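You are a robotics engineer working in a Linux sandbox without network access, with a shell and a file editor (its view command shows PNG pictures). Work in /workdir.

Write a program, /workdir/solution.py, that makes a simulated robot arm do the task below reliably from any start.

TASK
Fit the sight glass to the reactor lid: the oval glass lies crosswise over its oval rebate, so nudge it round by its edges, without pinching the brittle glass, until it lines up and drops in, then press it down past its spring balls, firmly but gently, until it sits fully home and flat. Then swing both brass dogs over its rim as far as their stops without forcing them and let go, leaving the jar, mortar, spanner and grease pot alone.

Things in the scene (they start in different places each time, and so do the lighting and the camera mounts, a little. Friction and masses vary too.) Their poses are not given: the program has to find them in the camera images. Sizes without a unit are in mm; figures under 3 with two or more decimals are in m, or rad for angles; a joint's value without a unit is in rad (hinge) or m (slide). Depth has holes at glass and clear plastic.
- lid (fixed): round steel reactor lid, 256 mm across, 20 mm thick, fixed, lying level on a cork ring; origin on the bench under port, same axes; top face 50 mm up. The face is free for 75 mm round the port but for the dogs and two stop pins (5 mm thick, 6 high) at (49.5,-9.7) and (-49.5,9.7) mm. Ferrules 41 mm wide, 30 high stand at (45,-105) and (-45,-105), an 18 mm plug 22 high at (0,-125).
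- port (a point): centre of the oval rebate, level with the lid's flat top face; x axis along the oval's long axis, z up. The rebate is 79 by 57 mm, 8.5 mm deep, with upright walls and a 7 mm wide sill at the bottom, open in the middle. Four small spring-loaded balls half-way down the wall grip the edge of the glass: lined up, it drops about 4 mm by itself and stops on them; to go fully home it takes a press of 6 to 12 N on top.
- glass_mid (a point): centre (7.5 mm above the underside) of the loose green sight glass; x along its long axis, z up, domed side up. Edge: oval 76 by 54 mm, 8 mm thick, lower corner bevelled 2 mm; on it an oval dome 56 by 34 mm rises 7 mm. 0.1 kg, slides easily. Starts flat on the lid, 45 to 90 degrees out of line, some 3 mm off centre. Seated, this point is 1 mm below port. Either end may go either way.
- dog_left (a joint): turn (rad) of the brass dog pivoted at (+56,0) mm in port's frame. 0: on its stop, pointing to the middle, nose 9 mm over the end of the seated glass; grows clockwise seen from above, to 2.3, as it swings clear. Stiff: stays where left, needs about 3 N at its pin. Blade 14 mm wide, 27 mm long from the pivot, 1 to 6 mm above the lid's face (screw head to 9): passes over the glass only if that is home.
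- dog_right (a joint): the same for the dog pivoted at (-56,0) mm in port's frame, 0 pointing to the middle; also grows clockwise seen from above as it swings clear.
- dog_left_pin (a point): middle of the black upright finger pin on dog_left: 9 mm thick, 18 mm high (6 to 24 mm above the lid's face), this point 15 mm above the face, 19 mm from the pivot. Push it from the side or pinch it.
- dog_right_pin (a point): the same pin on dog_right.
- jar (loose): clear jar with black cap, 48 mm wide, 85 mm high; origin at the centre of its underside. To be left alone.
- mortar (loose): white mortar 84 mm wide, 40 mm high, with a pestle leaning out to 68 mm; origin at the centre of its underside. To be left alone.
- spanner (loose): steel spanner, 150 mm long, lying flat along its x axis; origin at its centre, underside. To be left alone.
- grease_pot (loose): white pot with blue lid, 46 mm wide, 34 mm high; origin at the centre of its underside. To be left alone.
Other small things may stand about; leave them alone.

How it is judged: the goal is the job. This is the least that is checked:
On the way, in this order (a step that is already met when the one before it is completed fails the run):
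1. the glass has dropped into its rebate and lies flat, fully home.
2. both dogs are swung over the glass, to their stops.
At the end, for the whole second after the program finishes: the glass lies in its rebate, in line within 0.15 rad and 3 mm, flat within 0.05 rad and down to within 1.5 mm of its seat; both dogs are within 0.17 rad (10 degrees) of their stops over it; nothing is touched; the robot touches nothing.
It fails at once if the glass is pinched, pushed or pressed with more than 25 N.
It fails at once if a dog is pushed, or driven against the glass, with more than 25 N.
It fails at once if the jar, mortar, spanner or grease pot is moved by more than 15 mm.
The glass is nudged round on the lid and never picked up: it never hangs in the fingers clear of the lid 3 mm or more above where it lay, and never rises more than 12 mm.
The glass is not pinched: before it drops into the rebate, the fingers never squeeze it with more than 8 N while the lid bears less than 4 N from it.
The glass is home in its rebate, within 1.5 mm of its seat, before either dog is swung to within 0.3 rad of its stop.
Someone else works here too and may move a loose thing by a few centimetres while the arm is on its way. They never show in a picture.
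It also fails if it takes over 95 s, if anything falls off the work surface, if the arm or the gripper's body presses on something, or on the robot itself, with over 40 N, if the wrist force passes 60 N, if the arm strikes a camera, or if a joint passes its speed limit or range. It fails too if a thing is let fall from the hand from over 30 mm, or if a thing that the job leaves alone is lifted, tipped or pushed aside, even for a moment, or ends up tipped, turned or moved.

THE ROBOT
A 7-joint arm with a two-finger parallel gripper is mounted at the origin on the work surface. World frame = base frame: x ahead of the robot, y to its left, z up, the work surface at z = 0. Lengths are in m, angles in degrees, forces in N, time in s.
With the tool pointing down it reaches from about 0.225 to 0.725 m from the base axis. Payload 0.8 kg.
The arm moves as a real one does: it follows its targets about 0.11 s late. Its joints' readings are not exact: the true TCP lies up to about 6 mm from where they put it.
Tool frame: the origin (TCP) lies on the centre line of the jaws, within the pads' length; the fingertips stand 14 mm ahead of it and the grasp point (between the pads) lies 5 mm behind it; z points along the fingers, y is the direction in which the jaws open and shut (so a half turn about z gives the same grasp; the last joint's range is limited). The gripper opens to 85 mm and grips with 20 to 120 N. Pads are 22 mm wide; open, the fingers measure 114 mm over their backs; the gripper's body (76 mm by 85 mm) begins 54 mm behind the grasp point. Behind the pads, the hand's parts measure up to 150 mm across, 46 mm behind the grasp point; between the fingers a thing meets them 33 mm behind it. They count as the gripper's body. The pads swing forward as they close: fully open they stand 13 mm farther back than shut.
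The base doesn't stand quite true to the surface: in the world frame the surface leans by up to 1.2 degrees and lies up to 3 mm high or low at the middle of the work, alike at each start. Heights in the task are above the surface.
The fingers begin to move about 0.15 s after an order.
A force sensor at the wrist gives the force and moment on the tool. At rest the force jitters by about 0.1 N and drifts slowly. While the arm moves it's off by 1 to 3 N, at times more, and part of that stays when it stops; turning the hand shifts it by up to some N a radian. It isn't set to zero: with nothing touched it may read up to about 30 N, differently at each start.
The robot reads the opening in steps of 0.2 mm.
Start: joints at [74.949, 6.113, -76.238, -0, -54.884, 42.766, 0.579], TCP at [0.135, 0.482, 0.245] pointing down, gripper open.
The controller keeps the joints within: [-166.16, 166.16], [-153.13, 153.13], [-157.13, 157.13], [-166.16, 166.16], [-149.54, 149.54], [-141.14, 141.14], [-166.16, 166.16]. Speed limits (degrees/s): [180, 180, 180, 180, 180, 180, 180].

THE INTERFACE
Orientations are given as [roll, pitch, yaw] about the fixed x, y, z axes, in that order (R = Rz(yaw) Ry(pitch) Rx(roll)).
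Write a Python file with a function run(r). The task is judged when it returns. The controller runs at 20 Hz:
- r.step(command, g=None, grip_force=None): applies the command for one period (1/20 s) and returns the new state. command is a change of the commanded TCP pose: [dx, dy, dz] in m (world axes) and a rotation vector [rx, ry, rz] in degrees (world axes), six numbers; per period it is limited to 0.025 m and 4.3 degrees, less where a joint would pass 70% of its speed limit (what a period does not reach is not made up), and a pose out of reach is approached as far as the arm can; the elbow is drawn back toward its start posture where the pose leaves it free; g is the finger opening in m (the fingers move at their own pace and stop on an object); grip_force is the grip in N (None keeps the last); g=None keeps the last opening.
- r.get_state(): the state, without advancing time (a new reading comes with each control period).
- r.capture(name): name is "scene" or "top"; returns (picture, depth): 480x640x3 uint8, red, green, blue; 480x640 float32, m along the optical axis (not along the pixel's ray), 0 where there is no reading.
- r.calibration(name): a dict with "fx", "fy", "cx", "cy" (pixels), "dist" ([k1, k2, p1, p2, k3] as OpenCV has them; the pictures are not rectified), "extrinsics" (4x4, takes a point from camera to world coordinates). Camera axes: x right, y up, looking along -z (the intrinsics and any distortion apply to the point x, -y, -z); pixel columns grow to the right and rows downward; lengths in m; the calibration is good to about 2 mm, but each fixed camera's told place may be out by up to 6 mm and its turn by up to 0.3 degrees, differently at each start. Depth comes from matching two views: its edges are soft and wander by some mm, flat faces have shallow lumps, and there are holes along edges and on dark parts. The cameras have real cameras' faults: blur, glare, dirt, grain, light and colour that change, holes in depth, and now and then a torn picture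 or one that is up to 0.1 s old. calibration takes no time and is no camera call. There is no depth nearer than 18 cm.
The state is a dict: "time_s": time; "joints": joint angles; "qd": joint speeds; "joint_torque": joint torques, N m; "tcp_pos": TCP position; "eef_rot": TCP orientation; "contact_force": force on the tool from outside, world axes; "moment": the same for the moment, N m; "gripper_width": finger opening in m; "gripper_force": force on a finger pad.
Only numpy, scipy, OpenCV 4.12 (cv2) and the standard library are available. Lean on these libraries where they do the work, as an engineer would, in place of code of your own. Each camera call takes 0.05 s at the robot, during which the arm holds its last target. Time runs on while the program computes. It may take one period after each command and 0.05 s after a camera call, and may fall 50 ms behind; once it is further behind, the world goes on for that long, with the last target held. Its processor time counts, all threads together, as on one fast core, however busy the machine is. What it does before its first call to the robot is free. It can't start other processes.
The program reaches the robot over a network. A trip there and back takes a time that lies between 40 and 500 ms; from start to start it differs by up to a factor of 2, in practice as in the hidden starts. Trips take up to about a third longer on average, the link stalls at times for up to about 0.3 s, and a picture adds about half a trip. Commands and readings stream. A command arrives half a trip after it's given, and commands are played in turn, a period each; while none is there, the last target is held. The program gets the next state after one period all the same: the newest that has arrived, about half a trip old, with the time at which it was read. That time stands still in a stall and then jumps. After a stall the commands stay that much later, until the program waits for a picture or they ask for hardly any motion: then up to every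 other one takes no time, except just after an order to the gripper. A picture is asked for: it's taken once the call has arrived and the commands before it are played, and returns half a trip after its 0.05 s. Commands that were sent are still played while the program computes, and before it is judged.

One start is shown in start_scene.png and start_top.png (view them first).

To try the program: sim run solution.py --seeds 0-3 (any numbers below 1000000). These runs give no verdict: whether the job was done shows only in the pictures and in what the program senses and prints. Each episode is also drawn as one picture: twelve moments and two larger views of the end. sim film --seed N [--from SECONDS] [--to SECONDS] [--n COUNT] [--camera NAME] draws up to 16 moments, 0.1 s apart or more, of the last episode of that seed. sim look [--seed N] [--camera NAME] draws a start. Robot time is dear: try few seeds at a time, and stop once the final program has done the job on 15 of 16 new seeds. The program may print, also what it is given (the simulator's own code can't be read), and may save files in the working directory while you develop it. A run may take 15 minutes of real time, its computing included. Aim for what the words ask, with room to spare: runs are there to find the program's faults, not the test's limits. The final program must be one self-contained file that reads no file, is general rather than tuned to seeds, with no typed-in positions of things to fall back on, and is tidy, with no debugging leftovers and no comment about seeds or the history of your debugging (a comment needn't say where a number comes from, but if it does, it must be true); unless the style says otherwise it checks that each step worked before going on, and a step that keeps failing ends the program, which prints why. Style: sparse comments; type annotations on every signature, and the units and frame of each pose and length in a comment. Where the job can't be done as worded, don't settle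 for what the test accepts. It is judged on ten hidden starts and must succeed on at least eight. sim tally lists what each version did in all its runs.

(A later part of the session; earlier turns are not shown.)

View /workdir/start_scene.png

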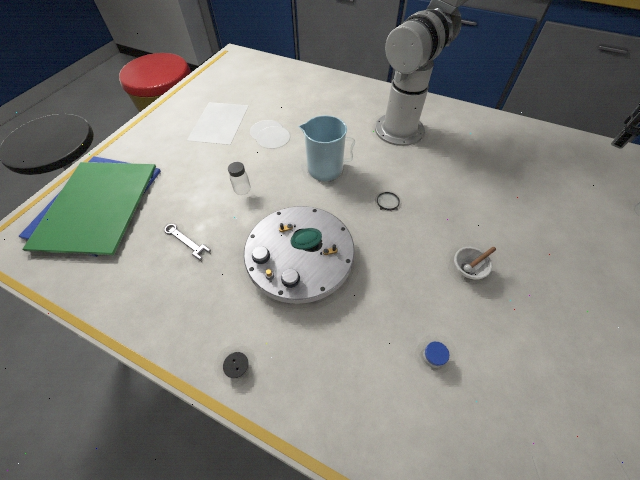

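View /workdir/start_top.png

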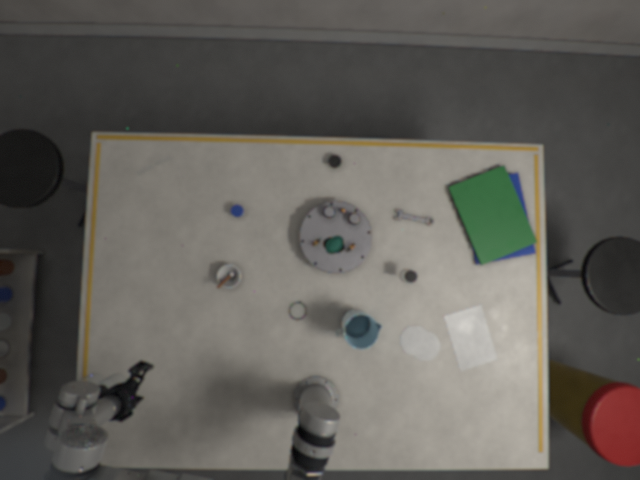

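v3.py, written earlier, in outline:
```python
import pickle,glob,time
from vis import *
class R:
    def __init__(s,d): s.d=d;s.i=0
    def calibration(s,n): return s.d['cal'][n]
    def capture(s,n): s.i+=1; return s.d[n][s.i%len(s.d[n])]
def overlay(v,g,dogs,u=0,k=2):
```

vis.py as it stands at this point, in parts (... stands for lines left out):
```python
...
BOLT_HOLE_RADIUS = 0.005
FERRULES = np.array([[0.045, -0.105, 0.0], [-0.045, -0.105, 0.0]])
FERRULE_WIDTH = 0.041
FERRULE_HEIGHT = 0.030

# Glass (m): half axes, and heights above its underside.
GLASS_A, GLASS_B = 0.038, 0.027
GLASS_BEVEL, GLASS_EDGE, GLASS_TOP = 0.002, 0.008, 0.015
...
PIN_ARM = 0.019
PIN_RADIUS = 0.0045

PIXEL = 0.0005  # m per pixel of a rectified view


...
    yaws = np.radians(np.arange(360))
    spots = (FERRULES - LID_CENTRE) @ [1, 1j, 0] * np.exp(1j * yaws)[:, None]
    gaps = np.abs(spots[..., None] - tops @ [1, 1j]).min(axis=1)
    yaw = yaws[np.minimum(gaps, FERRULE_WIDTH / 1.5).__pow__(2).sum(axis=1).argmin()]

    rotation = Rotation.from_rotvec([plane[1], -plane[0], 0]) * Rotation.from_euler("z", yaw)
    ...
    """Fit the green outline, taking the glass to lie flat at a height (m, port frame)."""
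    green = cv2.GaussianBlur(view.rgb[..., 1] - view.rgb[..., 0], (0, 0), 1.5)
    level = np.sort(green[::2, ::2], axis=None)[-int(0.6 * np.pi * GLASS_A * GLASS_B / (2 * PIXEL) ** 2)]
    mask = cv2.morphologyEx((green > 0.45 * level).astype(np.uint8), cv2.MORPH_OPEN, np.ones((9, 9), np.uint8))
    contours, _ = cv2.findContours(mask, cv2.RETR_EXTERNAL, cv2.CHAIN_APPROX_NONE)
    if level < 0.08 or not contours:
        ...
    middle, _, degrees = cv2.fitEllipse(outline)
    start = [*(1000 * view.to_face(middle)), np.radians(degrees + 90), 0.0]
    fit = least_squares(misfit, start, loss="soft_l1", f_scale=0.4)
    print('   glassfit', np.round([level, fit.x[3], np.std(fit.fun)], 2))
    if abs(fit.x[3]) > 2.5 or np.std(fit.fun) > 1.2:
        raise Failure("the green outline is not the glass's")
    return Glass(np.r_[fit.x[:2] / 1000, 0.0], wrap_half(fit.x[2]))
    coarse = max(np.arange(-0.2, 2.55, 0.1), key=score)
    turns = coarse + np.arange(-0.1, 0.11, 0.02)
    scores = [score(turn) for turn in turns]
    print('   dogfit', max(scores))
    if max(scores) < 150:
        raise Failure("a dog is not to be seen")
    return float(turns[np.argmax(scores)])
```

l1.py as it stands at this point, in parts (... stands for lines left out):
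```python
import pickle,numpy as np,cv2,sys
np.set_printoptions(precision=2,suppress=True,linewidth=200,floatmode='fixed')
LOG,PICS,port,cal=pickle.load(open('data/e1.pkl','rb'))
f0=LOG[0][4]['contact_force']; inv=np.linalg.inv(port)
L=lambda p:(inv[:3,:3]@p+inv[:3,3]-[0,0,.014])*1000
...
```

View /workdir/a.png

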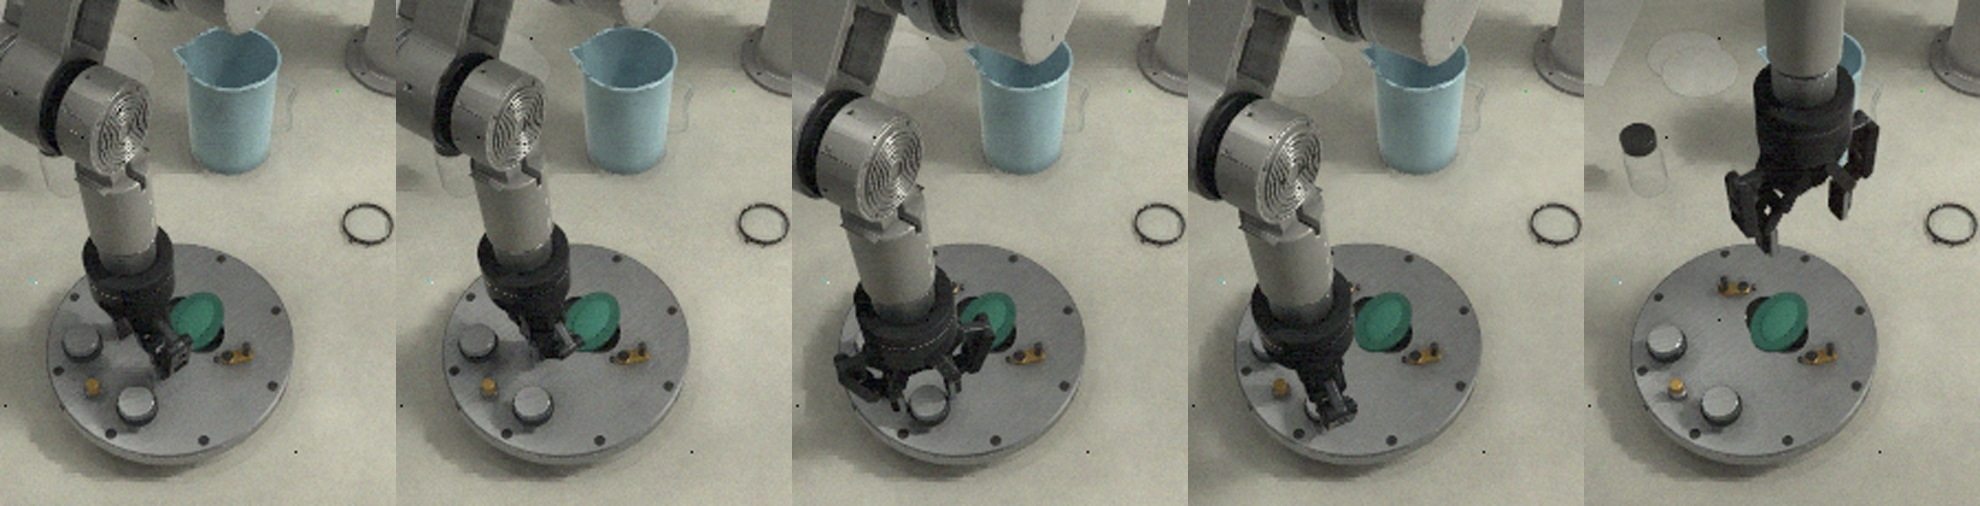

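```bash
cd /workdir; python3 - <<'E'
s=open('vis.py').read()
s=s.replace("    print('   glassfit', np.round([level, fit.x[3], np.std(fit.fun)], 2))\n","").replace("    print('   dogfit', max(scores))\n","")
s=s.replace("np.minimum(gaps, FERRULE_WIDTH / 1.5).__pow__(2).sum(axis=1).argmin()","np.square(np.minimum(gaps, FERRULE_WIDTH / 1.5)).sum(axis=1).argmin()")
s=s.replace("0.45 * level","0.38 * level")
s=s.replace("FERRULE_HEIGHT = 0.030\n","FERRULE_HEIGHT = 0.030\nPLUG = np.array([0.0, -0.125, 0.0])\n")
s=s.replace("PIXEL = 0.0005","""# Hand.
PERIOD = 0.05  # s
GRIP = 20.0  # N, the least there is
CAGE = 0.0565  # m, jaw opening round the glass: wider than the glass, so it is not pinched
PRESS = 15.0  # N
STIFFNESS = 3000.0  # N/m, the arm's, vertical, roughly

PIXEL = 0.0005""")
s+='''

def tip_length(opening: float) -> float:
    """How far (m) the fingertips stand ahead of the TCP at an opening (m); the pads swing on links."""
    link, inset = 0.057, 0.006
    return 0.014 + np.sqrt(link**2 - (opening / 2 - inset) ** 2) - np.sqrt(link**2 - inset**2)


def hand(point: Array, height: float, heading: float, opening: float) -> Array:
    """Hand pose (TCP x, y, z in m and the pads' heading in rad; port frame), pointing down,
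    that puts the fingertips at a height (m) over a point (m) when at an opening (m)."""
    return np.array([point[0], point[1], height + tip_length(opening), heading])


class Arm:
    """Moves the hand through hand poses; port is the port's pose in the robot's world frame."""

    def __init__(self, r: Any, port: Array) -> None:
        self.r = r
        self.port = port.copy()
        self.state = r.get_state()
        self.fresh = True
        self.sent = self.measured()
        self.target = np.r_[self.position(), 0.0]
        x_axis = self.port[:3, :3].T @ self.sent[:3, 0]
        self.target[3] = np.arctan2(x_axis[1], x_axis[0])
        self.tare = np.array(self.state["contact_force"])

    def measured(self) -> Array:
        """TCP pose, world frame."""
        return pose_of(Rotation.from_euler("xyz", self.state["eef_rot"], degrees=True), self.state["tcp_pos"])

    def position(self) -> Array:
        """Measured TCP position (m, port frame)."""
        return apply(np.linalg.inv(self.port), np.asarray(self.state["tcp_pos"]))

    def tip_height(self) -> float:
        """Measured height (m) of the fingertips over the lid's face."""
        return self.position()[2] - tip_length(self.state["gripper_width"])

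    def force(self) -> Array:
        """Force (N, port frame) on the tool since the last tare."""
        return self.port[:3, :3].T @ (self.state["contact_force"] - self.tare)

    def pad_force(self) -> float:
        return self.state["gripper_force"]

    def shift_port(self, offset: Array) -> None:
        """Move the port frame by an offset (m, port frame), leaving the hand where it is."""
        self.port[:3, 3] += self.port[:3, :3] @ offset
        self.target = self.target - np.r_[offset, 0.0]

    def step(self, target: Array, opening: float | None = None) -> None:
        """One period towards a hand pose; opening in m."""
        goal = self.port @ pose_of(Rotation.from_euler("xz", [np.pi, target[3]]), target[:3])
        turn = Rotation.from_matrix(goal[:3, :3] @ self.sent[:3, :3].T).as_rotvec(degrees=True)
        before = self.state["time_s"]
        self.state = self.r.step(np.r_[goal[:3, 3] - self.sent[:3, 3], turn], opening, GRIP)
        self.fresh = self.state["time_s"] > before
        self.sent, self.target = goal, np.array(target)

    def hold(self, seconds: float) -> None:
        end = self.state["time_s"] + seconds
        while self.state["time_s"] < end - PERIOD / 2:
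            self.step(self.target)

    def settle(self) -> None:
        """Wait until the commands are played and the arm and fingers stand still."""
        self.r.capture("scene")  # returns only once the commands before it are played
        self.state = self.r.get_state()
        for _ in range(12):
            before = np.r_[self.position(), self.state["gripper_width"]]
            self.hold(0.15)
            if np.abs(np.r_[self.position(), self.state["gripper_width"]] - before).max() < 0.0003:
                return

    def zero(self) -> None:
        """Out of contact: tare the force sensor and take up the servo's standing error."""
        self.settle()
        self.tare = np.array(self.state["contact_force"])
        self.sent = self.measured()

    def follow(self, path: Callable[[float], Array], seconds: float, stop: Callable[[], bool] | None = None) -> bool:
        """Run along path(0..1) of hand poses; False if stop ended it. With a stop it waits out link stalls."""
        count = max(int(np.ceil(seconds / PERIOD)), 1)
        for i in range(1, count + 1):
            while stop and not self.fresh:
                self.step(self.target)
            if stop and stop():
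                return False
            self.step(path(i / count))
        return True

    def move(self, goal: Array, opening: float | None = None, speed: float = 0.2) -> None:
        """Smooth straight move to a hand pose in free space; opening in m, mean speed in m/s."""
        start = self.target
        distance = np.linalg.norm((goal - start)[:3])
        seconds = max(distance / speed, 3.2 * np.sqrt(distance) * (distance < 0.25), abs(goal[3] - start[3]) / 0.9)
        self.step(start, opening)
        self.follow(lambda u: start + (goal - start) * u * u * (3 - 2 * u), seconds)

    def creep(self, goal: Array, speed: float, stop: Callable[[], bool]) -> bool:
        """Straight move to a hand pose at a steady speed (m/s); False if stop ended it."""
        start = self.target
        return self.follow(lambda u: start + (goal - start) * u, np.linalg.norm((goal - start)[:3]) / speed, stop)

    def lift(self, height: float) -> None:
        """Straight up until the fingertips are at least at a height (m), however far they close."""
        goal = self.target.copy()
        goal[2] = max(goal[2], height + tip_length(0.0))
        self.move(goal)

    def set_jaws(self, opening: float) -> None:
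        self.step(self.target, opening)
        self.hold(0.3)
        self.settle()

    def heading_for(self, heading: float, sweep: float = 0.0) -> float:
        """The heading (rad), give or take half turns, that is nearest and leaves the wrist room for a sweep (rad)."""
        wrist = np.radians(self.state["joints"][6]) + self.target[3]
        options = self.target[3] + wrap_half(heading - self.target[3]) + np.pi * np.array([0, -1, 1])
        options = [h for h in options if max(abs(wrist - h), abs(wrist - h - sweep)) < np.radians(148)]
        if not options:
            raise Failure("the wrist cannot turn that far")
        return min(options, key=lambda h: abs(h - self.target[3]))

    def pushed_up(self) -> bool:
        return self.force()[2] > 3.0 or self.pad_force() > 0.8


class Job:
    def __init__(self, r: Any) -> None:
        self.camera = Camera(r)
        self.seen_port = attempt(3, lambda: find_port(self.camera, *self.camera.shoot()))
        self.arm = Arm(r, self.seen_port)

    def say(self, text: str) -> None:
        print(f"{self.arm.state['time_s']:5.1f} s  {text}")

    def step_aside(self) -> None:
        """Hand up and back, out of the camera's view of the port."""
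        arm = self.arm
        eye = apply(np.linalg.inv(self.seen_port), self.camera.pose[:3, 3])[:2]
        arm.lift(0.04)
        arm.move(hand(-0.06 * eye / np.linalg.norm(eye), 0.085, arm.target[3], 0.0))
        arm.hold(0.2)

    def look(self, find: Callable[[FaceView], Any]) -> Any:
        def once() -> Any:
            return find(FaceView(self.camera, self.camera.shoot()[0], self.seen_port, np.zeros(3), 0.11))

        return attempt(3, once)

    def touch_face(self, depth: float) -> None:
        """Lower the fingertips on the lid, at most a depth (m) below its supposed face, and correct the port's height."""
        arm = self.arm
        arm.zero()
        goal = arm.target - [0, 0, arm.tip_height() + depth + 0.005, 0]
        arm.creep(goal, 0.014, arm.pushed_up)
        arm.settle()
        height = arm.tip_height()
        if not arm.pushed_up() or abs(height) > depth:
            raise Failure("the lid's face is not where it was seen")
        arm.shift_port(np.array([0.0, 0.0, height]))
        self.say(f"lid's face felt, {1000 * height:+.1f} mm")

    def feel_ferrule(self, ferrule: Array, wide: float) -> None:
        """Close on a ferrule (m, port frame), let it draw the hand, and correct the port along the jaws."""
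        arm = self.arm
        across = unit(arm.target[3] + np.pi / 2)
        arm.zero()
        for opening in np.arange(wide, FERRULE_WIDTH - 0.003, -0.002):
            arm.step(arm.target, opening)
        arm.set_jaws(FERRULE_WIDTH - 0.003)
        for _ in range(3):
            pull = (arm.position() - arm.target[:3]) @ across
            if abs(pull) < 0.001:
                break
            arm.move(arm.target + np.r_[pull * across, 0.0])
            arm.settle()
        if arm.pad_force() < 3.0 or abs(arm.state["gripper_width"] - FERRULE_WIDTH) > 0.0025:
            raise Failure("the jaws did not find the ferrule")
        offset = (arm.position() - ferrule) @ across
        arm.shift_port(offset * across)
        self.say(f"ferrule felt, {1000 * offset:+.1f} mm")
        arm.step(arm.target, wide)
        arm.hold(0.45)

    def locate_by_touch(self) -> None:
        """Camera and joint readings are each some mm out: tie the port frame to the robot at a ferrule."""
        arm = self.arm
        wide = 0.072
        ferrule = min(FERRULES, key=lambda f: np.linalg.norm(apply(arm.port, f)))
        to_plug = PLUG - ferrule
        heading = arm.heading_for(np.arctan2(to_plug[1], to_plug[0]) + np.pi / 4, -np.pi / 2)
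        arm.move(np.r_[ferrule[:2], arm.target[2], heading], wide)
        arm.move(hand(ferrule, 0.046, heading, wide))
        arm.zero()
        if not arm.creep(hand(ferrule, 0.014, heading, wide), 0.03, arm.pushed_up):
            raise Failure("the fingers met something beside the ferrule")
        self.touch_face(0.015)
        for turn in (0.0, -np.pi / 2):
            arm.move(hand(ferrule, 0.010, heading + turn, FERRULE_WIDTH))
            self.feel_ferrule(ferrule, wide if turn == 0 else wide)

    def nudge_glass(self, glass: Glass) -> None:
        """Set the jaws loosely either side of the glass and turn it into line over the rebate, like a spanner."""
        arm = self.arm
        wide, height = CAGE + 0.008, 0.002
        play = np.arcsin(np.sqrt(((CAGE / 2) ** 2 - GLASS_B**2) / (GLASS_A**2 - GLASS_B**2)))
        sweep = -glass.yaw - np.copysign(play, glass.yaw)
        heading = arm.heading_for(glass.yaw, sweep)
        arm.move(hand(glass.centre, 0.04, heading, CAGE), wide)
        arm.move(hand(glass.centre, 0.016, heading, CAGE))
        arm.zero()
        start = hand(glass.centre, height, heading, CAGE)
        if arm.creep(start, 0.012, arm.pushed_up):
            arm.zero()
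            for opening in np.linspace(wide, CAGE, 9):
                arm.step(start, opening)
            arm.settle()

            def path(u: float) -> Array:
                carried = np.clip((u * abs(sweep) - play) / (0.5 * max(abs(glass.yaw), 0.05)), 0, 1)
                return hand(glass.centre * (1 - carried), height, heading + u * sweep, CAGE)

            seconds = max(abs(sweep) / 0.4, np.linalg.norm(glass.centre) / 0.006)
            if not arm.follow(path, seconds, lambda: arm.pad_force() > 3.0):
                self.say("the glass resists turning")
            arm.hold(0.3)
            arm.step(arm.target, wide)
            arm.hold(0.4)
        else:
            self.say("the fingers met something on the way down")

    def press(self, force: float) -> None:
        """Bear down with a force (N) until the fingertips stop sinking."""
        arm = self.arm
        steady = 0
        for _ in range(140):
            lacking = force - arm.force()[2]
            steady = steady + 1 if lacking < 1.2 else 0
            if steady >= 8 or arm.tip_height() < HOME + GLASS_TOP - 0.003:
                return
            speed = np.clip(lacking / STIFFNESS / 0.7, -0.01, 0.005) if arm.fresh else 0.0
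            arm.step(arm.target - [0, 0, speed * PERIOD, 0])

    def press_glass(self) -> bool:
        """Press on the dome with shut fingers; True if its height then shows the glass to be home."""
        arm = self.arm
        heading = arm.heading_for(np.pi / 2)
        heading = arm.target[3]
        spot = np.array([0.0, 0.055, 0.0])
        arm.move(hand(spot, 0.03, heading, 0.0), 0.0)
        arm.move(hand(spot, 0.005, heading, 0.0))
        self.touch_face(0.005)
        arm.lift(0.019)
        arm.move(hand(np.zeros(3), 0.019, heading, 0.0))
        arm.zero()
        arm.creep(hand(np.zeros(3), HOME + GLASS_TOP - 0.002, heading, 0.0), 0.007, lambda: arm.force()[2] > 1.5 or arm.pad_force() > 0.3)
        self.press(4.0)
        self.say(f"dome {1000 * arm.tip_height():.1f} mm over the face")
        if arm.tip_height() > ON_BALLS + GLASS_TOP + 0.0015:
            return False
        for force in (PRESS, PRESS + 3.0):
            self.press(force)
            proud = arm.tip_height() - HOME - GLASS_TOP
            self.say(f"pressed with {arm.force()[2]:.1f} N, {1000 * proud:+.1f} mm from home")
            if abs(proud) < 0.001:
                return True
        return False

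    def seat_glass(self) -> None:
        for _ in range(5):
            self.step_aside()
            loose, sunk = self.look(lambda view: (find_glass(view, ON_LID), find_glass(view, ON_BALLS)))
            self.say(f"glass at {np.round(1000 * sunk.centre[:2], 1)} {np.round(1000 * loose.centre[:2], 1)} mm, {np.degrees(sunk.yaw):+.0f} degrees")
            if abs(sunk.yaw) < 0.2 and np.linalg.norm(sunk.centre) < 0.004:
                if self.press_glass():
                    return
                self.arm.lift(0.04)
            self.nudge_glass(loose)
        raise Failure("the glass would not go home")

    def swing_dog(self, side: int, turn: float) -> None:
        """Straddle the pin of a dog at a turn (rad) and push it round with one pad until it meets its stop."""
        arm = self.arm
        opening, height = 0.020, 0.012
        slack = opening / 2 - PIN_RADIUS
        heading = arm.heading_for(dog_heading(side, turn), turn)

        def pose(at: float, ahead: float, z: float = height) -> Array:
            point = dog_point(side, at, PIN_ARM) + ahead * unit(dog_heading(side, at) + np.pi / 2)
            return hand(point, z, heading + turn - at, opening)

        arm.lift(0.034)
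        arm.move(pose(turn, 0.0, 0.034), opening)
        arm.zero()
        if not arm.creep(pose(turn, 0.0), 0.02, arm.pushed_up):
            self.say("the fingers met the dog on the way down")
            return
        arm.move(pose(turn, slack))

        def push() -> float:
            return -arm.force() @ unit(dog_heading(side, turn + heading - arm.target[3]) + np.pi / 2)

        near = min(turn, 0.1)
        swung = arm.follow(lambda u: pose(turn + (near - turn) * u, slack), (turn - near) / 0.75, lambda: push() > 9.0)
        if swung:
            arm.hold(0.3)
            sliding = push()
            arm.creep(pose(0.0, slack + 0.007), 0.005, lambda: push() > min(sliding + 3.0, 9.0))
        arm.hold(0.2)
        forward = unit(dog_heading(side, turn + heading - arm.target[3]) + np.pi / 2)
        short = slack - (arm.position() - dog_point(side, 0.0, PIN_ARM)) @ forward
        self.say(f"dog {side:+d} pushed with {push():.1f} N, {1000 * short:+.1f} mm from its stop")
        arm.move(np.r_[arm.position() - 0.7 * slack * forward, arm.target[3]])

    def close_dogs(self) -> None:
        for _ in range(3):
            self.step_aside()
            glass, turns = self.look(lambda view: (find_glass(view, HOME), {s: find_dog(view, s) for s in (1, -1)}))
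            self.say(f"glass at {np.round(1000 * glass.centre[:2], 1)} mm, {np.degrees(glass.yaw):+.0f} degrees; "
                     f"dogs at {turns[1]:.2f} and {turns[-1]:.2f} rad")
            open_dogs = [side for side in turns if turns[side] > 0.11]
            if not open_dogs:
                return
            for side in open_dogs:
                self.swing_dog(side, turns[side])
        raise Failure("a dog would not reach its stop")


def attempt(tries: int, action: Callable[[], Any]) -> Any:
    """The action's result, repeating it after a Failure."""
    for _ in range(tries - 1):
        try:
            return action()
        except Failure as failure:
            print(f"trying again: {failure}")
    return action()


def run(r: Any) -> None:
    try:
        job = Job(r)
        job.locate_by_touch()
        job.seat_glass()
        job.close_dogs()
        job.say("done")
    except Failure as failure:
        print(f"stopped: {failure}")
'''
open('solution.py','w').write(s)
E
cat > wrap.txt <<'E'

import pickle,os,sys,traceback
_run=run
class Proxy:
    def __init__(s,r): s.r=r;s.log=[];s.pics=[];s.arm=None
    def __getattr__(s,n): return getattr(s.r,n)
    def step(s,c,g=None,f=None):
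        st=s.r.step(c,g,f); fr=sys._getframe(1); s.arm=a=fr.f_locals['self']; names=[]
        while fr and fr.f_code.co_name!='run': names.append(fr.f_code.co_name); fr=fr.f_back
        s.log.append(('/'.join(names[::-1][:-1]),fr and None,a.target.copy(),a.port.copy(),a.tare.copy(),st)); return st
    def capture(s,n):
        o=s.r.capture(n)
        if sys._getframe(1).f_code.co_name!='settle': s.pics.append((len(s.log),o if len(s.pics)<3 else (o[0],None)))
        return o
def run(r):
    p=Proxy(r)
    try: _run(p)
    except Exception: traceback.print_exc(file=sys.stdout)
    k='data/r%d.pkl'%int(abs(r.calibration('scene')['extrinsics'][0,3])*1e6%1e5)
    pickle.dump((p.log,p.pics,r.calibration('scene')),open(k,'wb')); print(k)
E
cat > l2.py <<'E'
import pickle,numpy as np,sys,re
from solution import *
np.set_printoptions(precision=1,suppress=True,linewidth=200,floatmode='fixed')
log,pics,cal=pickle.load(open(sys.argv[1],'rb')); pat=sys.argv[2]; n=int(sys.argv[3])
for i,(tag,_,tg,port,tare,s) in enumerate(log):
    if re.search(pat,tag) and i%n==0:
        p=apply(np.linalg.inv(port),s['tcp_pos']); x=port[:3,:3].T@Rotation.from_euler('xyz',s['eef_rot'],degrees=True).as_matrix()[:,0]
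        print('%.2f'%s['time_s'],'/'.join(t[:7] for t in tag.split('/')[1:]),tg[:3]*1000,(p-tg[:3])*1000,'tip %.1f h %.0f %.1f'%(1000*(p[2]-tip_length(s['gripper_width'])),np.degrees(tg[3]),np.degrees(wrap_half(np.arctan2(x[1],x[0])-tg[3]))),port[:3,:3].T@(s['contact_force']-tare),'w %.1f f %.1f'%(s['gripper_width']*1000,s['gripper_force']))
E
python3 -c "
import pickle
L=pickle.load(open('data/e1.pkl','rb'))[0]
for i in (0,100,600,1300): print(L[i][4]['joints'].round(0),L[i][4]['eef_rot'].round(0))"
cat solution.py wrap.txt > dev.py; sim run dev.py --seeds 0
```

```text
[ 75.   6. -76.   0. -55.  43.   1.] [-180.    0.   74.]
[ -6.  31. -68.   1. -42.  39.  16.] [-179.    0.  -22.]
[ -3.  41. -54.   1. -39.  46. -50.] [-179.   -1.   47.]
[ -3.  41. -55.   1. -39.  46.  34.] [-179.    1.  -37.]
seed 0: ran (70.83 s, 0.07 s of it while the program computed)
  peaks (forces smoothed over 0.04 s; joint_speed as a share of its limit): {'wrist_N': 14.41, 'joint_speed': 0.46}
  printed:
      9.9 s  lid's face felt, -7.1 mm
     13.2 s  ferrule felt, -3.2 mm
     18.7 s  ferrule felt, +4.2 mm
     21.3 s  glass at [0.6 3.7] [2.1 2.5] mm, -69 degrees
     33.6 s  glass at [ 3.5 -0.3] [ 5.  -1.4] mm, +1 degrees
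     37.1 s  lid's face felt, -0.2 mm
     42.1 s  dome 7.6 mm over the face
     44.5 s  pressed with 14.4 N, -0.8 mm from home
     46.4 s  glass at [ 0.7 -0.4] mm, -0 degrees; dogs at 2.06 and 2.28 rad
     56.2 s  dog +1 pushed with 9.8 N, -0.0 mm from its stop
     66.0 s  dog -1 pushed with 4.7 N, -0.5 mm from its stop
    trying again: the green outline is not the glass's
    trying again: the green outline is not the glass's
     68.0 s  glass at [ 0.7 -0.5] mm, -1 degrees; dogs at 0.04 and -0.10 rad
     68.0 s  done
    data/r97033.pkl
seed 0 drawn, picture: /workdir/pics/film_8_0.png
1 run
```

View /workdir/pics/film_8_0.png

```bash
cd /workdir; python3 l2.py data/r97033.pkl 'nudge|press' 3; cat > l3.py <<'E'
import sys,pickle
from v3 import overlay,R
from solution import *
rows=[]
for f in sys.argv[1:]:
    log,pics,cal=pickle.load(open(f,'rb'))
    c=Camera(R({'cal':{'scene':cal},'scene':[p[1] for p in pics[:3]]})); port=find_port(c,*c.shoot()); outs=[]
    for i in range(0,len(pics),3):
        v=FaceView(c,np.median([p[1][0] for p in pics[i:i+3]],0).astype(np.float32),port,np.zeros(3),.11)
        try: g=find_glass(v,0 if i<6 else HOME)
        except Failure: g=None
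        outs.append(overlay(v,g,[find_dog(v,s) for s in(1,-1)],0 if i<6 else HOME,1)[110:-110,40:-40])
    outs=outs[:3]+outs[3:][-2:]
    rows.append(np.hstack(outs+[outs[0]*0]*(5-len(outs))))
cv2.imwrite('a.png',np.vstack(rows))
E
python3 l3.py data/r97033.pkl
```

View /workdir/a.png

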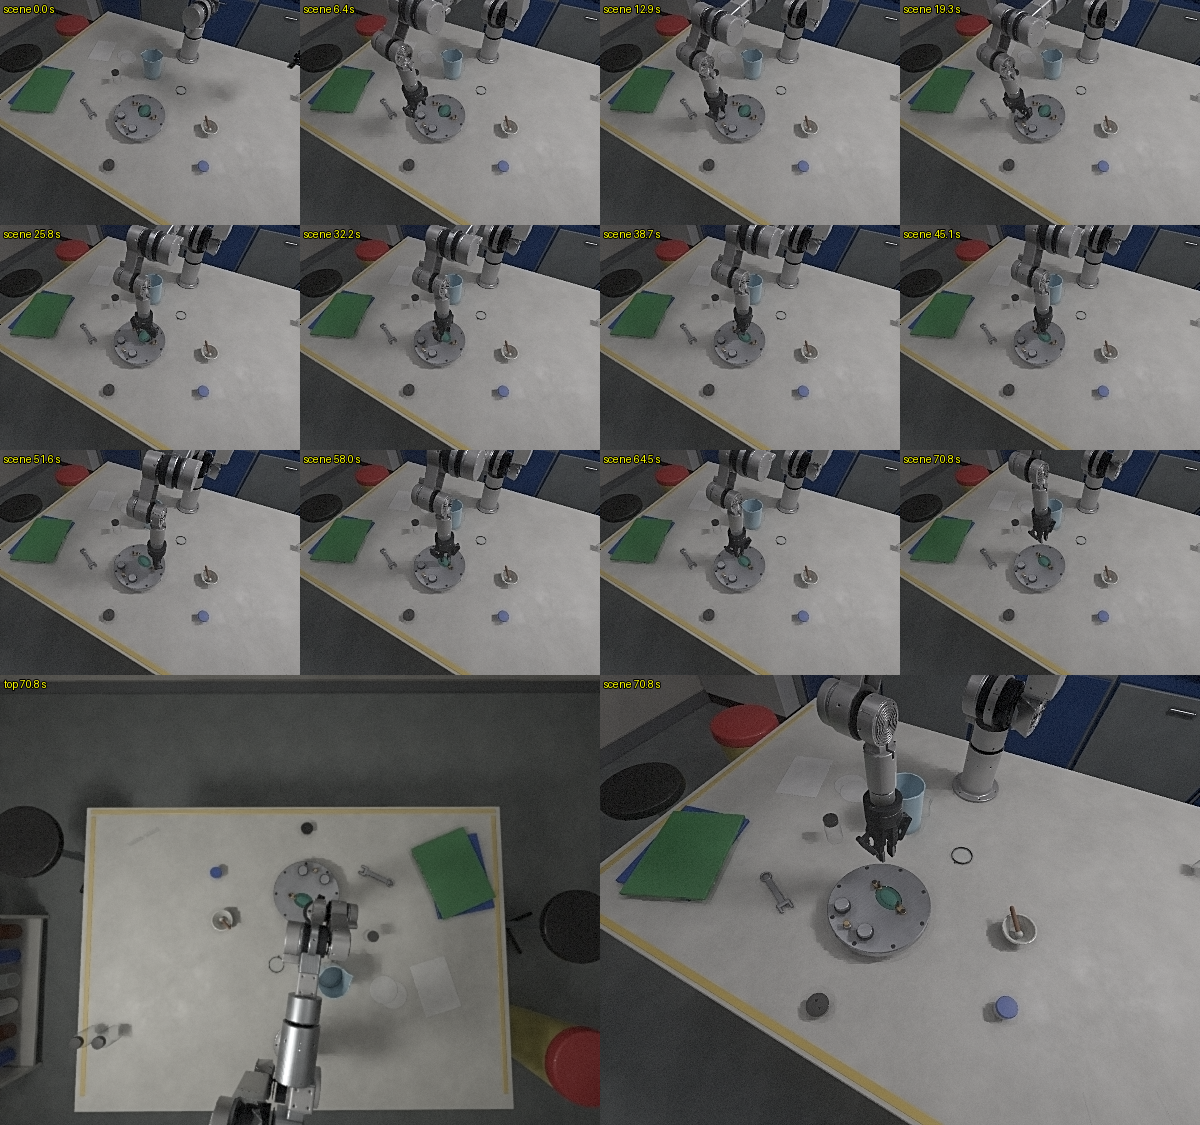

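```text
21.90 nudge_g/move/follow [-48.2  35.7  99.0] [-0.1 -0.3  0.4] tip 93.6 h -69 -0.0 [ 0.4 -0.2  0.2] w 72.1 f 0.0
22.05 nudge_g/move/follow [-44.5  33.2  95.4] [-3.5  2.2  3.6] tip 92.1 h -69 0.0 [ 0.1 -0.2  0.5] w 68.5 f 0.0
22.15 nudge_g/move/follow [-35.2  27.1  86.2] [-10.7   8.5   8.8] tip 87.2 h -69 0.2 [-0.1  0.3 -0.2] w 64.6 f 0.0
22.35 nudge_g/move/follow [-23.1  19.1  74.4] [-12.3  10.1  10.2] tip 76.8 h -70 0.4 [ 1.4  0.0 -0.8] w 64.6 f 0.0
22.49 nudge_g/move/follow [-11.0  11.1  62.6] [-23.1  15.1  22.8] tip 77.5 h -70 0.5 [-1.2  1.3  1.1] w 64.6 f 0.0
22.65 nudge_g/move/follow [-1.6  4.9 53.4] [-20.6  14.1  19.9] tip 65.5 h -70 0.5 [-0.4  1.0  0.5] w 64.6 f 0.0
22.80 nudge_g/move [ 2.1  2.5 49.8] [-12.3   8.9  11.2] tip 53.1 h -70 0.3 [ 0.3  0.1 -0.3] w 64.6 f 0.0
22.95 nudge_g/move/follow [ 2.1  2.5 47.3] [-3.4  2.9  5.1] tip 44.5 h -70 0.1 [ 0.5  0.6 -0.0] w 64.6 f 0.0
23.09 nudge_g/move/follow [ 2.1  2.5 37.8] [-0.1  0.5 11.5] tip 41.4 h -70 0.0 [ 0.1 -0.0  0.2] w 64.6 f 0.0
23.25 nudge_g/move/follow [ 2.1  2.5 28.3] [ 0.8 -2.4 18.1] tip 38.5 h -70 -0.0 [ 0.2 -0.3  1.2] w 64.6 f 0.0
23.68 nudge_g/zero/settle/hold [ 2.1  2.5 25.8] [ 0.1 -0.2  0.3] tip 18.2 h -70 -0.0 [-0.2  0.4  0.4] w 64.6 f 0.0
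23.81 nudge_g/zero/settle/hold [ 2.1  2.5 25.8] [ 0.1 -0.1  0.1] tip 18.0 h -70 -0.0 [ 0.1 -0.2  0.1] w 64.6 f 0.0
23.98 nudge_g/creep/follow [ 2.1  2.5 25.2] [ 0.1 -0.2  0.7] tip 18.1 h -70 -0.0 [-0.1  0.0  0.0] w 64.6 f 0.0
24.06 nudge_g/creep/follow [ 2.1  2.5 23.5] [ 0.1 -0.1  2.4] tip 18.0 h -70 -0.0 [-0.0  0.1 -0.2] w 64.6 f 0.0
24.06 nudge_g/creep/follow [ 2.1  2.5 22.9] [ 0.1 -0.1  3.0] tip 18.0 h -70 -0.0 [-0.0  0.1 -0.2] w 64.6 f 0.0
24.43 nudge_g/creep/follow [ 2.1  2.5 22.3] [-0.1  0.2  1.7] tip 16.0 h -70 0.0 [-0.1 -0.0  0.4] w 64.6 f 0.0
24.58 nudge_g/creep/follow [ 2.1  2.5 20.5] [-0.3  0.5  2.1] tip 14.7 h -70 -0.0 [0.2 0.2 0.2] w 64.6 f 0.0
24.73 nudge_g/creep/follow [ 2.1  2.5 18.8] [-0.1  0.0  3.0] tip 13.9 h -70 -0.0 [-0.1  0.5  0.2] w 64.6 f 0.0
24.88 nudge_g/creep/follow [ 2.1  2.5 17.0] [-0.3  0.4  2.7] tip 11.8 h -70 0.0 [0.3 0.3 0.2] w 64.6 f 0.0
25.02 nudge_g/creep/follow [ 2.1  2.5 15.3] [-0.2  0.3  2.9] tip 10.3 h -70 0.0 [ 0.0 -0.0 -0.2] w 64.6 f 0.0
25.18 nudge_g/creep/follow [ 2.1  2.5 13.5] [-0.2  0.3  2.8] tip 8.4 h -70 0.0 [-0.2  0.2 -0.1] w 64.6 f 0.0
25.62 nudge_g/zero/settle/hold [ 2.1  2.5 11.8] [-0.3  0.5 -0.3] tip 3.6 h -70 0.0 [-0.2  0.2  0.0] w 64.6 f 0.0
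25.77 nudge_g [ 2.1  2.5 11.8] [-0.2  0.2 -0.2] tip 3.7 h -70 0.0 [ 0.2 -0.3  0.1] w 64.6 f 0.0
25.93 nudge_g [ 2.1  2.5 11.8] [-0.2  0.3 -0.2] tip 3.7 h -70 0.0 [ 0.1 -0.2 -0.1] w 64.6 f 0.0
26.07 nudge_g [ 2.1  2.5 11.8] [-0.2  0.3 -0.3] tip 3.2 h -70 0.0 [ 0.0 -0.3 -0.1] w 62.9 f 0.0
26.39 nudge_g/settle/hold [ 2.1  2.5 11.8] [-0.2  0.1 -0.2] tip 1.8 h -70 0.0 [ 0.1 -0.3 -0.1] w 56.6 f 0.0
26.54 nudge_g/settle/hold [ 2.1  2.5 11.8] [-0.2  0.1 -0.2] tip 1.8 h -70 0.0 [ 0.1 -0.2 -0.2] w 56.5 f 0.0
26.69 nudge_g/follow [ 2.1  2.5 11.8] [-0.2  0.1 -0.2] tip 1.8 h -70 0.0 [ 0.1 -0.1 -0.3] w 56.5 f 0.0
26.84 nudge_g/follow [ 2.1  2.5 11.8] [-0.0  0.1 -0.2] tip 1.8 h -67 -2.6 [-0.4  0.7 -0.3] w 56.5 f 0.0
26.92 nudge_g/follow [ 2.1  2.5 11.8] [ 0.0  0.1 -0.2] tip 1.8 h -63 -4.6 [ 0.4  0.0 -0.6] w 56.5 f 0.0
27.13 nudge_g/follow [ 2.1  2.5 11.8] [ 0.0  0.2 -0.2] tip 1.8 h -62 -2.5 [ 0.3 -0.3 -0.4] w 56.5 f 0.0
27.29 nudge_g/follow [ 2.1  2.5 11.8] [ 0.0  0.1 -0.2] tip 1.8 h -60 -3.6 [ 0.5 -0.4 -0.9] w 56.5 f 0.0
27.44 nudge_g/follow [ 2.1  2.5 11.8] [ 0.0  0.1 -0.2] tip 1.8 h -57 -4.8 [ 0.2 -0.2 -0.2] w 56.5 f 0.0
27.59 nudge_g/follow [ 2.1  2.5 11.8] [-0.1  0.2 -0.2] tip 1.7 h -53 -5.1 [ 0.7  0.4 -0.1] w 56.5 f 0.1
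27.74 nudge_g/follow [ 1.9  2.3 11.8] [ 0.1  0.3 -0.2] tip 1.8 h -50 -5.1 [ 0.1  0.2 -0.1] w 56.5 f 0.1
27.89 nudge_g/follow [ 1.7  2.1 11.8] [ 0.3  0.5 -0.2] tip 1.8 h -46 -5.1 [ 0.2 -0.2 -0.4] w 56.5 f 0.1
28.04 nudge_g/follow [ 1.5  1.8 11.8] [ 0.5  0.7 -0.2] tip 1.7 h -43 -5.1 [ 0.5 -0.1  0.4] w 56.5 f 0.1
28.19 nudge_g/follow [ 1.3  1.6 11.8] [ 0.8  0.7 -0.2] tip 1.7 h -40 -5.1 [ 0.4  0.3 -0.3] w 56.5 f 0.1
28.34 nudge_g/follow [ 1.1  1.4 11.8] [ 1.1  0.8 -0.2] tip 1.7 h -36 -5.0 [ 1.0  0.6 -0.2] w 56.5 f 0.1
28.42 nudge_g/follow [ 0.9  1.1 11.8] [ 1.3  0.9 -0.2] tip 1.7 h -33 -6.7 [0.3 0.8 0.3] w 56.5 f 0.1
28.42 nudge_g/follow [ 0.9  1.0 11.8] [ 1.4  1.0 -0.2] tip 1.7 h -32 -7.9 [0.3 0.8 0.3] w 56.5 f 0.1
28.79 nudge_g/follow [ 0.8  1.0 11.8] [ 1.0  0.5 -0.2] tip 1.8 h -31 -3.1 [ 0.8  0.4 -0.4] w 56.5 f 0.2
28.94 nudge_g/follow [ 0.6  0.7 11.8] [ 0.6  0.5 -0.2] tip 1.8 h -27 -4.8 [ 1.1  0.4 -0.4] w 56.5 f 0.1
29.08 nudge_g/follow [ 0.4  0.5 11.8] [ 0.5  0.6 -0.1] tip 1.9 h -24 -6.2 [ 1.0  0.5 -0.5] w 56.5 f 0.2
29.24 nudge_g/follow [ 0.2  0.2 11.8] [ 0.4  0.6 -0.1] tip 1.9 h -20 -6.2 [ 0.2  0.5 -0.9] w 56.5 f 0.2
29.39 nudge_g/follow [ 0.0  0.0 11.8] [ 0.4  0.6 -0.1] tip 1.9 h -17 -6.2 [ 0.9  1.1 -0.6] w 56.5 f 0.2
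29.54 nudge_g/follow [ 0.0  0.0 11.8] [ 0.2  0.3 -0.1] tip 1.9 h -14 -6.2 [ 1.5  1.3 -1.1] w 56.5 f 0.2
29.68 nudge_g/follow [ 0.0  0.0 11.8] [ 0.0  0.1 -0.1] tip 1.9 h -10 -6.4 [ 0.9  1.1 -1.3] w 56.5 f 0.2
29.83 nudge_g/follow [ 0.0  0.0 11.8] [ 0.0  0.1 -0.1] tip 1.9 h -7 -6.4 [ 1.4  0.8 -0.8] w 56.5 f 0.2
29.98 nudge_g/follow [ 0.0  0.0 11.8] [ 0.0  0.0 -0.1] tip 1.9 h -3 -6.4 [ 1.5  0.7 -0.9] w 56.5 f 0.2
30.14 nudge_g/follow [ 0.0  0.0 11.8] [ 0.0  0.0 -0.1] tip 1.9 h -0 -6.2 [ 0.7  1.3 -0.0] w 56.5 f 0.2
30.15 nudge_g/follow [ 0.0  0.0 11.8] [ 0.0  0.0 -0.1] tip 1.9 h 3 -9.5 [ 0.6  1.4 -0.3] w 56.5 f 0.2
30.44 nudge_g/follow [ 0.0  0.0 11.8] [ 0.1 -0.1 -0.1] tip 1.9 h 5 -4.1 [ 0.8  0.4 -1.2] w 56.5 f 0.3
30.59 nudge_g/follow [ 0.0  0.0 11.8] [ 0.1 -0.0 -0.1] tip 1.9 h 8 -4.8 [ 1.0  0.6 -1.1] w 56.5 f 0.3
30.74 nudge_g/follow [ 0.0  0.0 11.8] [ 0.0 -0.0  0.0] tip 2.0 h 11 -5.2 [ 1.3  2.1 -0.4] w 56.5 f 0.1
30.89 nudge_g/follow [ 0.0  0.0 11.8] [ 0.1 -0.1  0.1] tip 2.1 h 15 -5.3 [ 0.7  1.7 -0.2] w 56.5 f 0.0
31.04 nudge_g/hold [ 0.0  0.0 11.8] [ 0.1 -0.0 -0.0] tip 2.0 h 18 -5.3 [ 0.9  1.5 -0.7] w 56.5 f 0.0
31.19 nudge_g/hold [ 0.0  0.0 11.8] [ 0.1 -0.1  0.0] tip 2.0 h 18 -1.9 [ 0.9  1.5 -0.2] w 56.5 f 0.0
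31.34 nudge_g [ 0.0  0.0 11.8] [ 0.1 -0.1  0.1] tip 2.1 h 18 -0.2 [ 0.7  1.4 -0.3] w 56.5 f 0.0
31.48 nudge_g/hold [ 0.0  0.0 11.8] [ 0.1 -0.1  0.0] tip 2.0 h 18 -0.0 [ 0.9  1.4 -0.3] w 56.5 f 0.1
31.64 nudge_g/hold [ 0.0  0.0 11.8] [ 0.0  0.1 -0.0] tip 3.8 h 18 -0.0 [ 0.9  1.6 -0.4] w 64.4 f 0.0
34.23 press_g/move/follow [-48.2  35.7  99.0] [ 0.2  0.1 -0.2] tip 90.9 h 18 0.0 [ 0.7  1.3 -0.3] w 64.6 f 0.0
34.38 press_g/move/follow [-44.7  37.1  94.9] [-3.4 -1.3  3.8] tip 90.3 h 18 -0.0 [0.7 1.2 0.0] w 62.1 f 0.0
34.53 press_g/move/follow [-35.7  40.7  84.7] [-8.2 -2.7  9.3] tip 81.5 h 18 -0.1 [ 0.8  2.3 -0.0] w 40.1 f 0.0
34.68 press_g/move/follow [-24.1  45.4  71.5] [-9.9 -3.9 11.8] tip 69.0 h 18 -0.0 [0.5 1.5 0.1] w 17.4 f 0.0
34.83 press_g/move/follow [-12.5  50.0  58.3] [-9.6 -3.5 10.9] tip 55.2 h 18 0.0 [2.0 1.6 0.2] w 0.0 f 0.0
34.98 press_g/move/follow [-3.6 53.6 48.1] [-7.4 -2.5  8.2] tip 42.3 h 18 0.1 [ 0.1  1.7 -1.4] w 0.0 f 0.0
35.12 press_g/move [ 0.0 55.0 44.0] [-3.4 -1.2  3.8] tip 33.8 h 18 0.1 [ 0.6  0.7 -0.2] w 0.0 f 0.0
35.28 press_g/move/follow [ 0.0 55.0 41.8] [-0.4  0.1  2.2] tip 30.0 h 18 0.0 [ 0.7  2.0 -0.1] w 0.0 f 0.0
35.43 press_g/move/follow [ 0.0 55.0 33.2] [ 0.0 -1.3  8.6] tip 27.8 h 18 -0.0 [0.0 1.2 0.2] w 0.0 f 0.0
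35.58 press_g/move/follow [ 0.0 55.0 23.6] [-0.4 -0.1  8.4] tip 17.9 h 18 -0.0 [ 0.4  0.5 -0.3] w 0.0 f 0.0
35.90 press_g/touch_f/zero/settle/hold [ 0.0 55.0 19.0] [-0.2  0.4 -0.2] tip 4.8 h 18 -0.0 [ 0.5  1.7 -0.1] w 0.0 f 0.0
36.06 press_g/touch_f/zero/settle/hold [ 0.0 55.0 19.0] [ 0.0 -0.0 -0.1] tip 4.9 h 18 -0.0 [0.9 1.6 0.1] w 0.0 f 0.0
36.20 press_g/touch_f/creep/follow [ 0.0 55.0 19.0] [ 0.1 -0.3  0.2] tip 5.2 h 18 -0.0 [-0.1 -0.3  0.2] w 0.0 f 0.0
36.36 press_g/touch_f/creep/follow [ 0.0 55.0 16.9] [ 0.1 -0.1  1.9] tip 4.9 h 18 -0.0 [-0.2 -0.0 -0.1] w 0.0 f 0.0
36.50 press_g/touch_f/creep/follow [ 0.0 55.0 14.9] [0.0 0.1 2.2] tip 3.1 h 18 -0.0 [ 0.0 -0.3 -0.1] w 0.0 f 0.0
36.65 press_g/touch_f/creep/follow [ 0.0 55.0 12.8] [-0.0  0.2  1.9] tip 0.8 h 18 -0.0 [-0.2 -0.1 -0.4] w 0.0 f 0.0
36.81 press_g/touch_f/creep/follow [ 0.0 55.0 10.8] [ 0.1 -0.5  3.0] tip -0.2 h 18 -0.0 [-0.6  1.1  7.9] w 0.0 f 4.3
37.12 press_g/touch_f/settle/hold [ 0.0 55.0 10.1] [ 0.1 -0.5  3.7] tip -0.2 h 18 0.0 [-1.1  2.5 12.2] w 0.0 f 6.1
37.27 press_g/lift/move/follow [ 0.0 55.0 11.0] [ 0.1 -0.5  3.0] tip 0.0 h 18 0.0 [-1.2  2.6 12.4] w 0.0 f 6.2
37.42 press_g/lift/move/follow [ 0.0 55.0 18.3] [ 0.1 -0.5 -4.3] tip 0.0 h 18 0.0 [-0.9  1.8 10.0] w 0.0 f 5.0
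37.58 press_g/lift/move/follow [ 0.0 55.0 28.1] [ -0.7   2.9 -12.2] tip 1.9 h 18 0.0 [-0.5  0.4 -1.4] w 0.0 f 0.0
37.73 press_g/move [ 0.0 55.0 33.0] [ 0.6 -0.1 -5.1] tip 13.9 h 18 0.0 [-0.1 -0.7  0.5] w 0.0 f 0.0
37.87 press_g/move/follow [ 0.0 52.6 33.0] [ 0.5  2.6 -0.7] tip 18.3 h 18 0.1 [-0.2  0.1  0.1] w 0.0 f 0.0
38.02 press_g/move/follow [ 0.0 42.2 33.0] [ 0.4 10.2  0.7] tip 19.7 h 18 0.1 [0.2 1.0 0.3] w 0.0 f 0.0
38.17 press_g/move/follow [ 0.0 27.5 33.0] [ 0.2 13.7  0.2] tip 19.2 h 18 0.0 [-0.4  0.7  0.6] w 0.0 f 0.0
38.33 press_g/move/follow [ 0.0 12.8 33.0] [ 0.0 13.5 -0.4] tip 18.6 h 18 -0.0 [ 0.5 -0.7  0.4] w 0.0 f 0.0
38.48 press_g/move/follow [ 0.0  2.4 33.0] [-0.2  9.7 -0.9] tip 18.1 h 18 -0.0 [-0.0 -0.1 -0.0] w 0.0 f 0.0
38.80 press_g/zero/settle/hold [ 0.0  0.0 33.0] [ 0.1  0.7 -0.3] tip 18.7 h 18 0.0 [ 0.3 -0.2 -0.2] w 0.0 f 0.0
38.95 press_g/zero/settle/hold [ 0.0  0.0 33.0] [ 0.1  0.6 -0.3] tip 18.7 h 18 0.0 [ 0.3 -0.1 -0.3] w 0.0 f 0.0
39.10 press_g/creep/follow [ 0.0  0.0 32.7] [0.0 0.5 0.2] tip 18.8 h 18 0.0 [-0.1  0.0  0.1] w 0.0 f 0.0
39.25 press_g/creep/follow [ 0.0  0.0 31.6] [-0.2  0.3  1.2] tip 18.8 h 18 0.0 [-0.1  0.3 -0.0] w 0.0 f 0.0
39.39 press_g/creep/follow [ 0.0  0.0 30.6] [-0.1 -0.3  1.5] tip 18.1 h 18 0.0 [-0.1  0.1  0.1] w 0.0 f 0.0
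39.55 press_g/creep/follow [ 0.0  0.0 29.5] [ 0.1 -1.0  1.9] tip 17.4 h 18 0.0 [-0.1 -0.1 -0.1] w 0.0 f 0.0
39.69 press_g/creep/follow [ 0.0  0.0 28.5] [ 0.2 -1.4  2.3] tip 16.8 h 18 0.0 [-0.0 -0.3  0.2] w 0.0 f 0.0
39.85 press_g/creep/follow [ 0.0  0.0 27.5] [ 0.0 -0.8  1.6] tip 15.1 h 18 0.0 [-0.3 -0.2  0.3] w 0.0 f 0.0
40.00 press_g/creep/follow [ 0.0  0.0 26.4] [-0.1 -0.6  1.3] tip 13.7 h 18 0.0 [ 0.1 -0.1  0.1] w 0.0 f 0.0
40.14 press_g/creep/follow [ 0.0  0.0 25.4] [-0.2 -0.5  1.2] tip 12.7 h 18 0.0 [-0.3 -0.2  0.1] w 0.0 f 0.0
40.30 press_g/creep/follow [ 0.0  0.0 24.4] [-0.2 -0.4  1.1] tip 11.5 h 18 0.0 [-0.0  0.1  0.1] w 0.0 f 0.0
40.45 press_g/creep/follow [ 0.0  0.0 23.3] [-0.2 -0.4  1.1] tip 10.4 h 18 -0.0 [-0.1 -0.2  0.1] w 0.0 f 0.0
40.60 press_g/creep/follow [ 0.0  0.0 22.3] [-0.3 -0.4  1.1] tip 9.4 h 18 -0.0 [-0.1  0.0  0.9] w 0.0 f 0.4
40.75 press_g/press [ 0.0  0.0 21.8] [-0.5 -0.6  1.3] tip 9.1 h 18 0.0 [-0.7  0.4  3.1] w -0.0 f 1.4
40.90 press_g/press [ 0.0  0.0 21.7] [-0.5 -0.7  1.2] tip 9.0 h 18 0.0 [-0.9  0.8  4.4] w -0.0 f 2.1
41.05 press_g/press [ 0.0  0.0 21.8] [-0.3 -1.0  0.2] tip 7.9 h 18 -0.0 [-0.7 -0.0  2.2] w -0.0 f 1.0
41.20 press_g/press [ 0.0  0.0 21.6] [-0.4 -1.1  0.1] tip 7.7 h 18 -0.0 [-0.6 -0.4  2.2] w -0.0 f 1.0
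41.35 press_g/press [ 0.0  0.0 21.5] [-0.5 -1.1  0.2] tip 7.7 h 18 -0.0 [-0.8 -0.6  2.0] w -0.0 f 1.0
41.50 press_g/press [ 0.0  0.0 21.3] [-0.6 -1.1  0.4] tip 7.7 h 18 -0.0 [-0.8 -0.5  2.2] w -0.0 f 1.0
41.65 press_g/press [ 0.0  0.0 21.2] [-0.6 -1.1  0.5] tip 7.7 h 18 -0.0 [-0.9 -0.5  2.0] w -0.0 f 0.9
41.80 press_g/press [ 0.0  0.0 21.1] [-0.6 -1.1  0.6] tip 7.7 h 18 -0.0 [-0.8 -0.6  2.8] w -0.0 f 1.3
41.95 press_g/press [ 0.0  0.0 21.0] [-0.6 -1.1  0.7] tip 7.6 h 18 -0.0 [-1.1 -0.8  3.5] w -0.0 f 1.6
42.10 press_g/press [ 0.0  0.0 20.9] [-0.5 -1.1  0.7] tip 7.6 h 18 -0.0 [-1.5 -1.0  3.8] w -0.0 f 1.8
42.25 press_g/press [ 0.0  0.0 20.7] [-0.5 -1.1  0.9] tip 7.6 h 18 -0.0 [-1.7 -1.4  4.2] w -0.0 f 2.0
42.40 press_g/press [ 0.0  0.0 19.9] [-0.1 -0.8  0.9] tip 6.8 h 18 -0.0 [-1.2 -1.5  3.1] w -0.0 f 1.4
42.54 press_g/press [ 0.0  0.0 19.2] [ 0.1 -0.7  0.9] tip 6.0 h 18 0.0 [-1.0 -1.9  2.6] w -0.0 f 1.0
42.69 press_g/press [ 0.0  0.0 18.4] [ 0.1 -0.8  1.5] tip 5.9 h 18 0.0 [-1.1 -1.9  5.2] w -0.0 f 2.5
42.85 press_g/press [ 0.0  0.0 17.7] [ 0.1 -0.8  2.1] tip 5.9 h 18 0.0 [-1.2 -1.4  7.4] w -0.0 f 3.6
43.00 press_g/press [ 0.0  0.0 17.2] [ 0.1 -0.8  2.6] tip 5.8 h 18 0.0 [-1.3 -1.0  9.1] w -0.0 f 4.4
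43.15 press_g/press [ 0.0  0.0 16.8] [ 0.1 -0.8  3.1] tip 5.8 h 18 0.0 [-1.3 -0.7 10.3] w -0.0 f 5.0
43.30 press_g/press [ 0.0  0.0 16.4] [ 0.1 -0.8  3.4] tip 5.8 h 18 0.0 [-1.5 -0.5 11.3] w -0.0 f 5.5
43.45 press_g/press [ 0.0  0.0 16.2] [ 0.1 -0.8  3.6] tip 5.8 h 18 0.0 [-1.4 -0.1 12.0] w -0.0 f 5.9
43.60 press_g/press [ 0.0  0.0 15.9] [ 0.1 -0.8  3.8] tip 5.8 h 18 0.0 [-1.6  0.2 12.7] w -0.0 f 6.2
43.75 press_g/press [ 0.0  0.0 15.8] [ 0.1 -0.8  4.0] tip 5.8 h 18 0.0 [-1.6  0.4 13.1] w -0.0 f 6.5
43.88 press_g/press [ 0.0  0.0 15.6] [ 0.1 -0.8  4.1] tip 5.8 h 18 0.0 [-1.6  0.3 13.5] w -0.0 f 6.6
44.05 press_g/press [ 0.0  0.0 15.6] [ 0.1 -0.8  4.2] tip 5.8 h 18 0.0 [-1.7  0.4 13.8] w -0.0 f 6.8
44.19 press_g/press [ 0.0  0.0 15.5] [ 0.1 -0.8  4.3] tip 5.7 h 18 0.0 [-1.6  0.5 14.0] w -0.0 f 6.9
44.35 press_g/press [ 0.0  0.0 15.4] [ 0.1 -0.8  4.3] tip 5.7 h 18 0.0 [-1.7  0.6 14.3] w -0.0 f 7.0
44.50 press_g/press [ 0.0  0.0 15.4] [ 0.1 -0.8  4.4] tip 5.7 h 18 0.0 [-1.6  0.6 14.4] w -0.0 f 7.1
```

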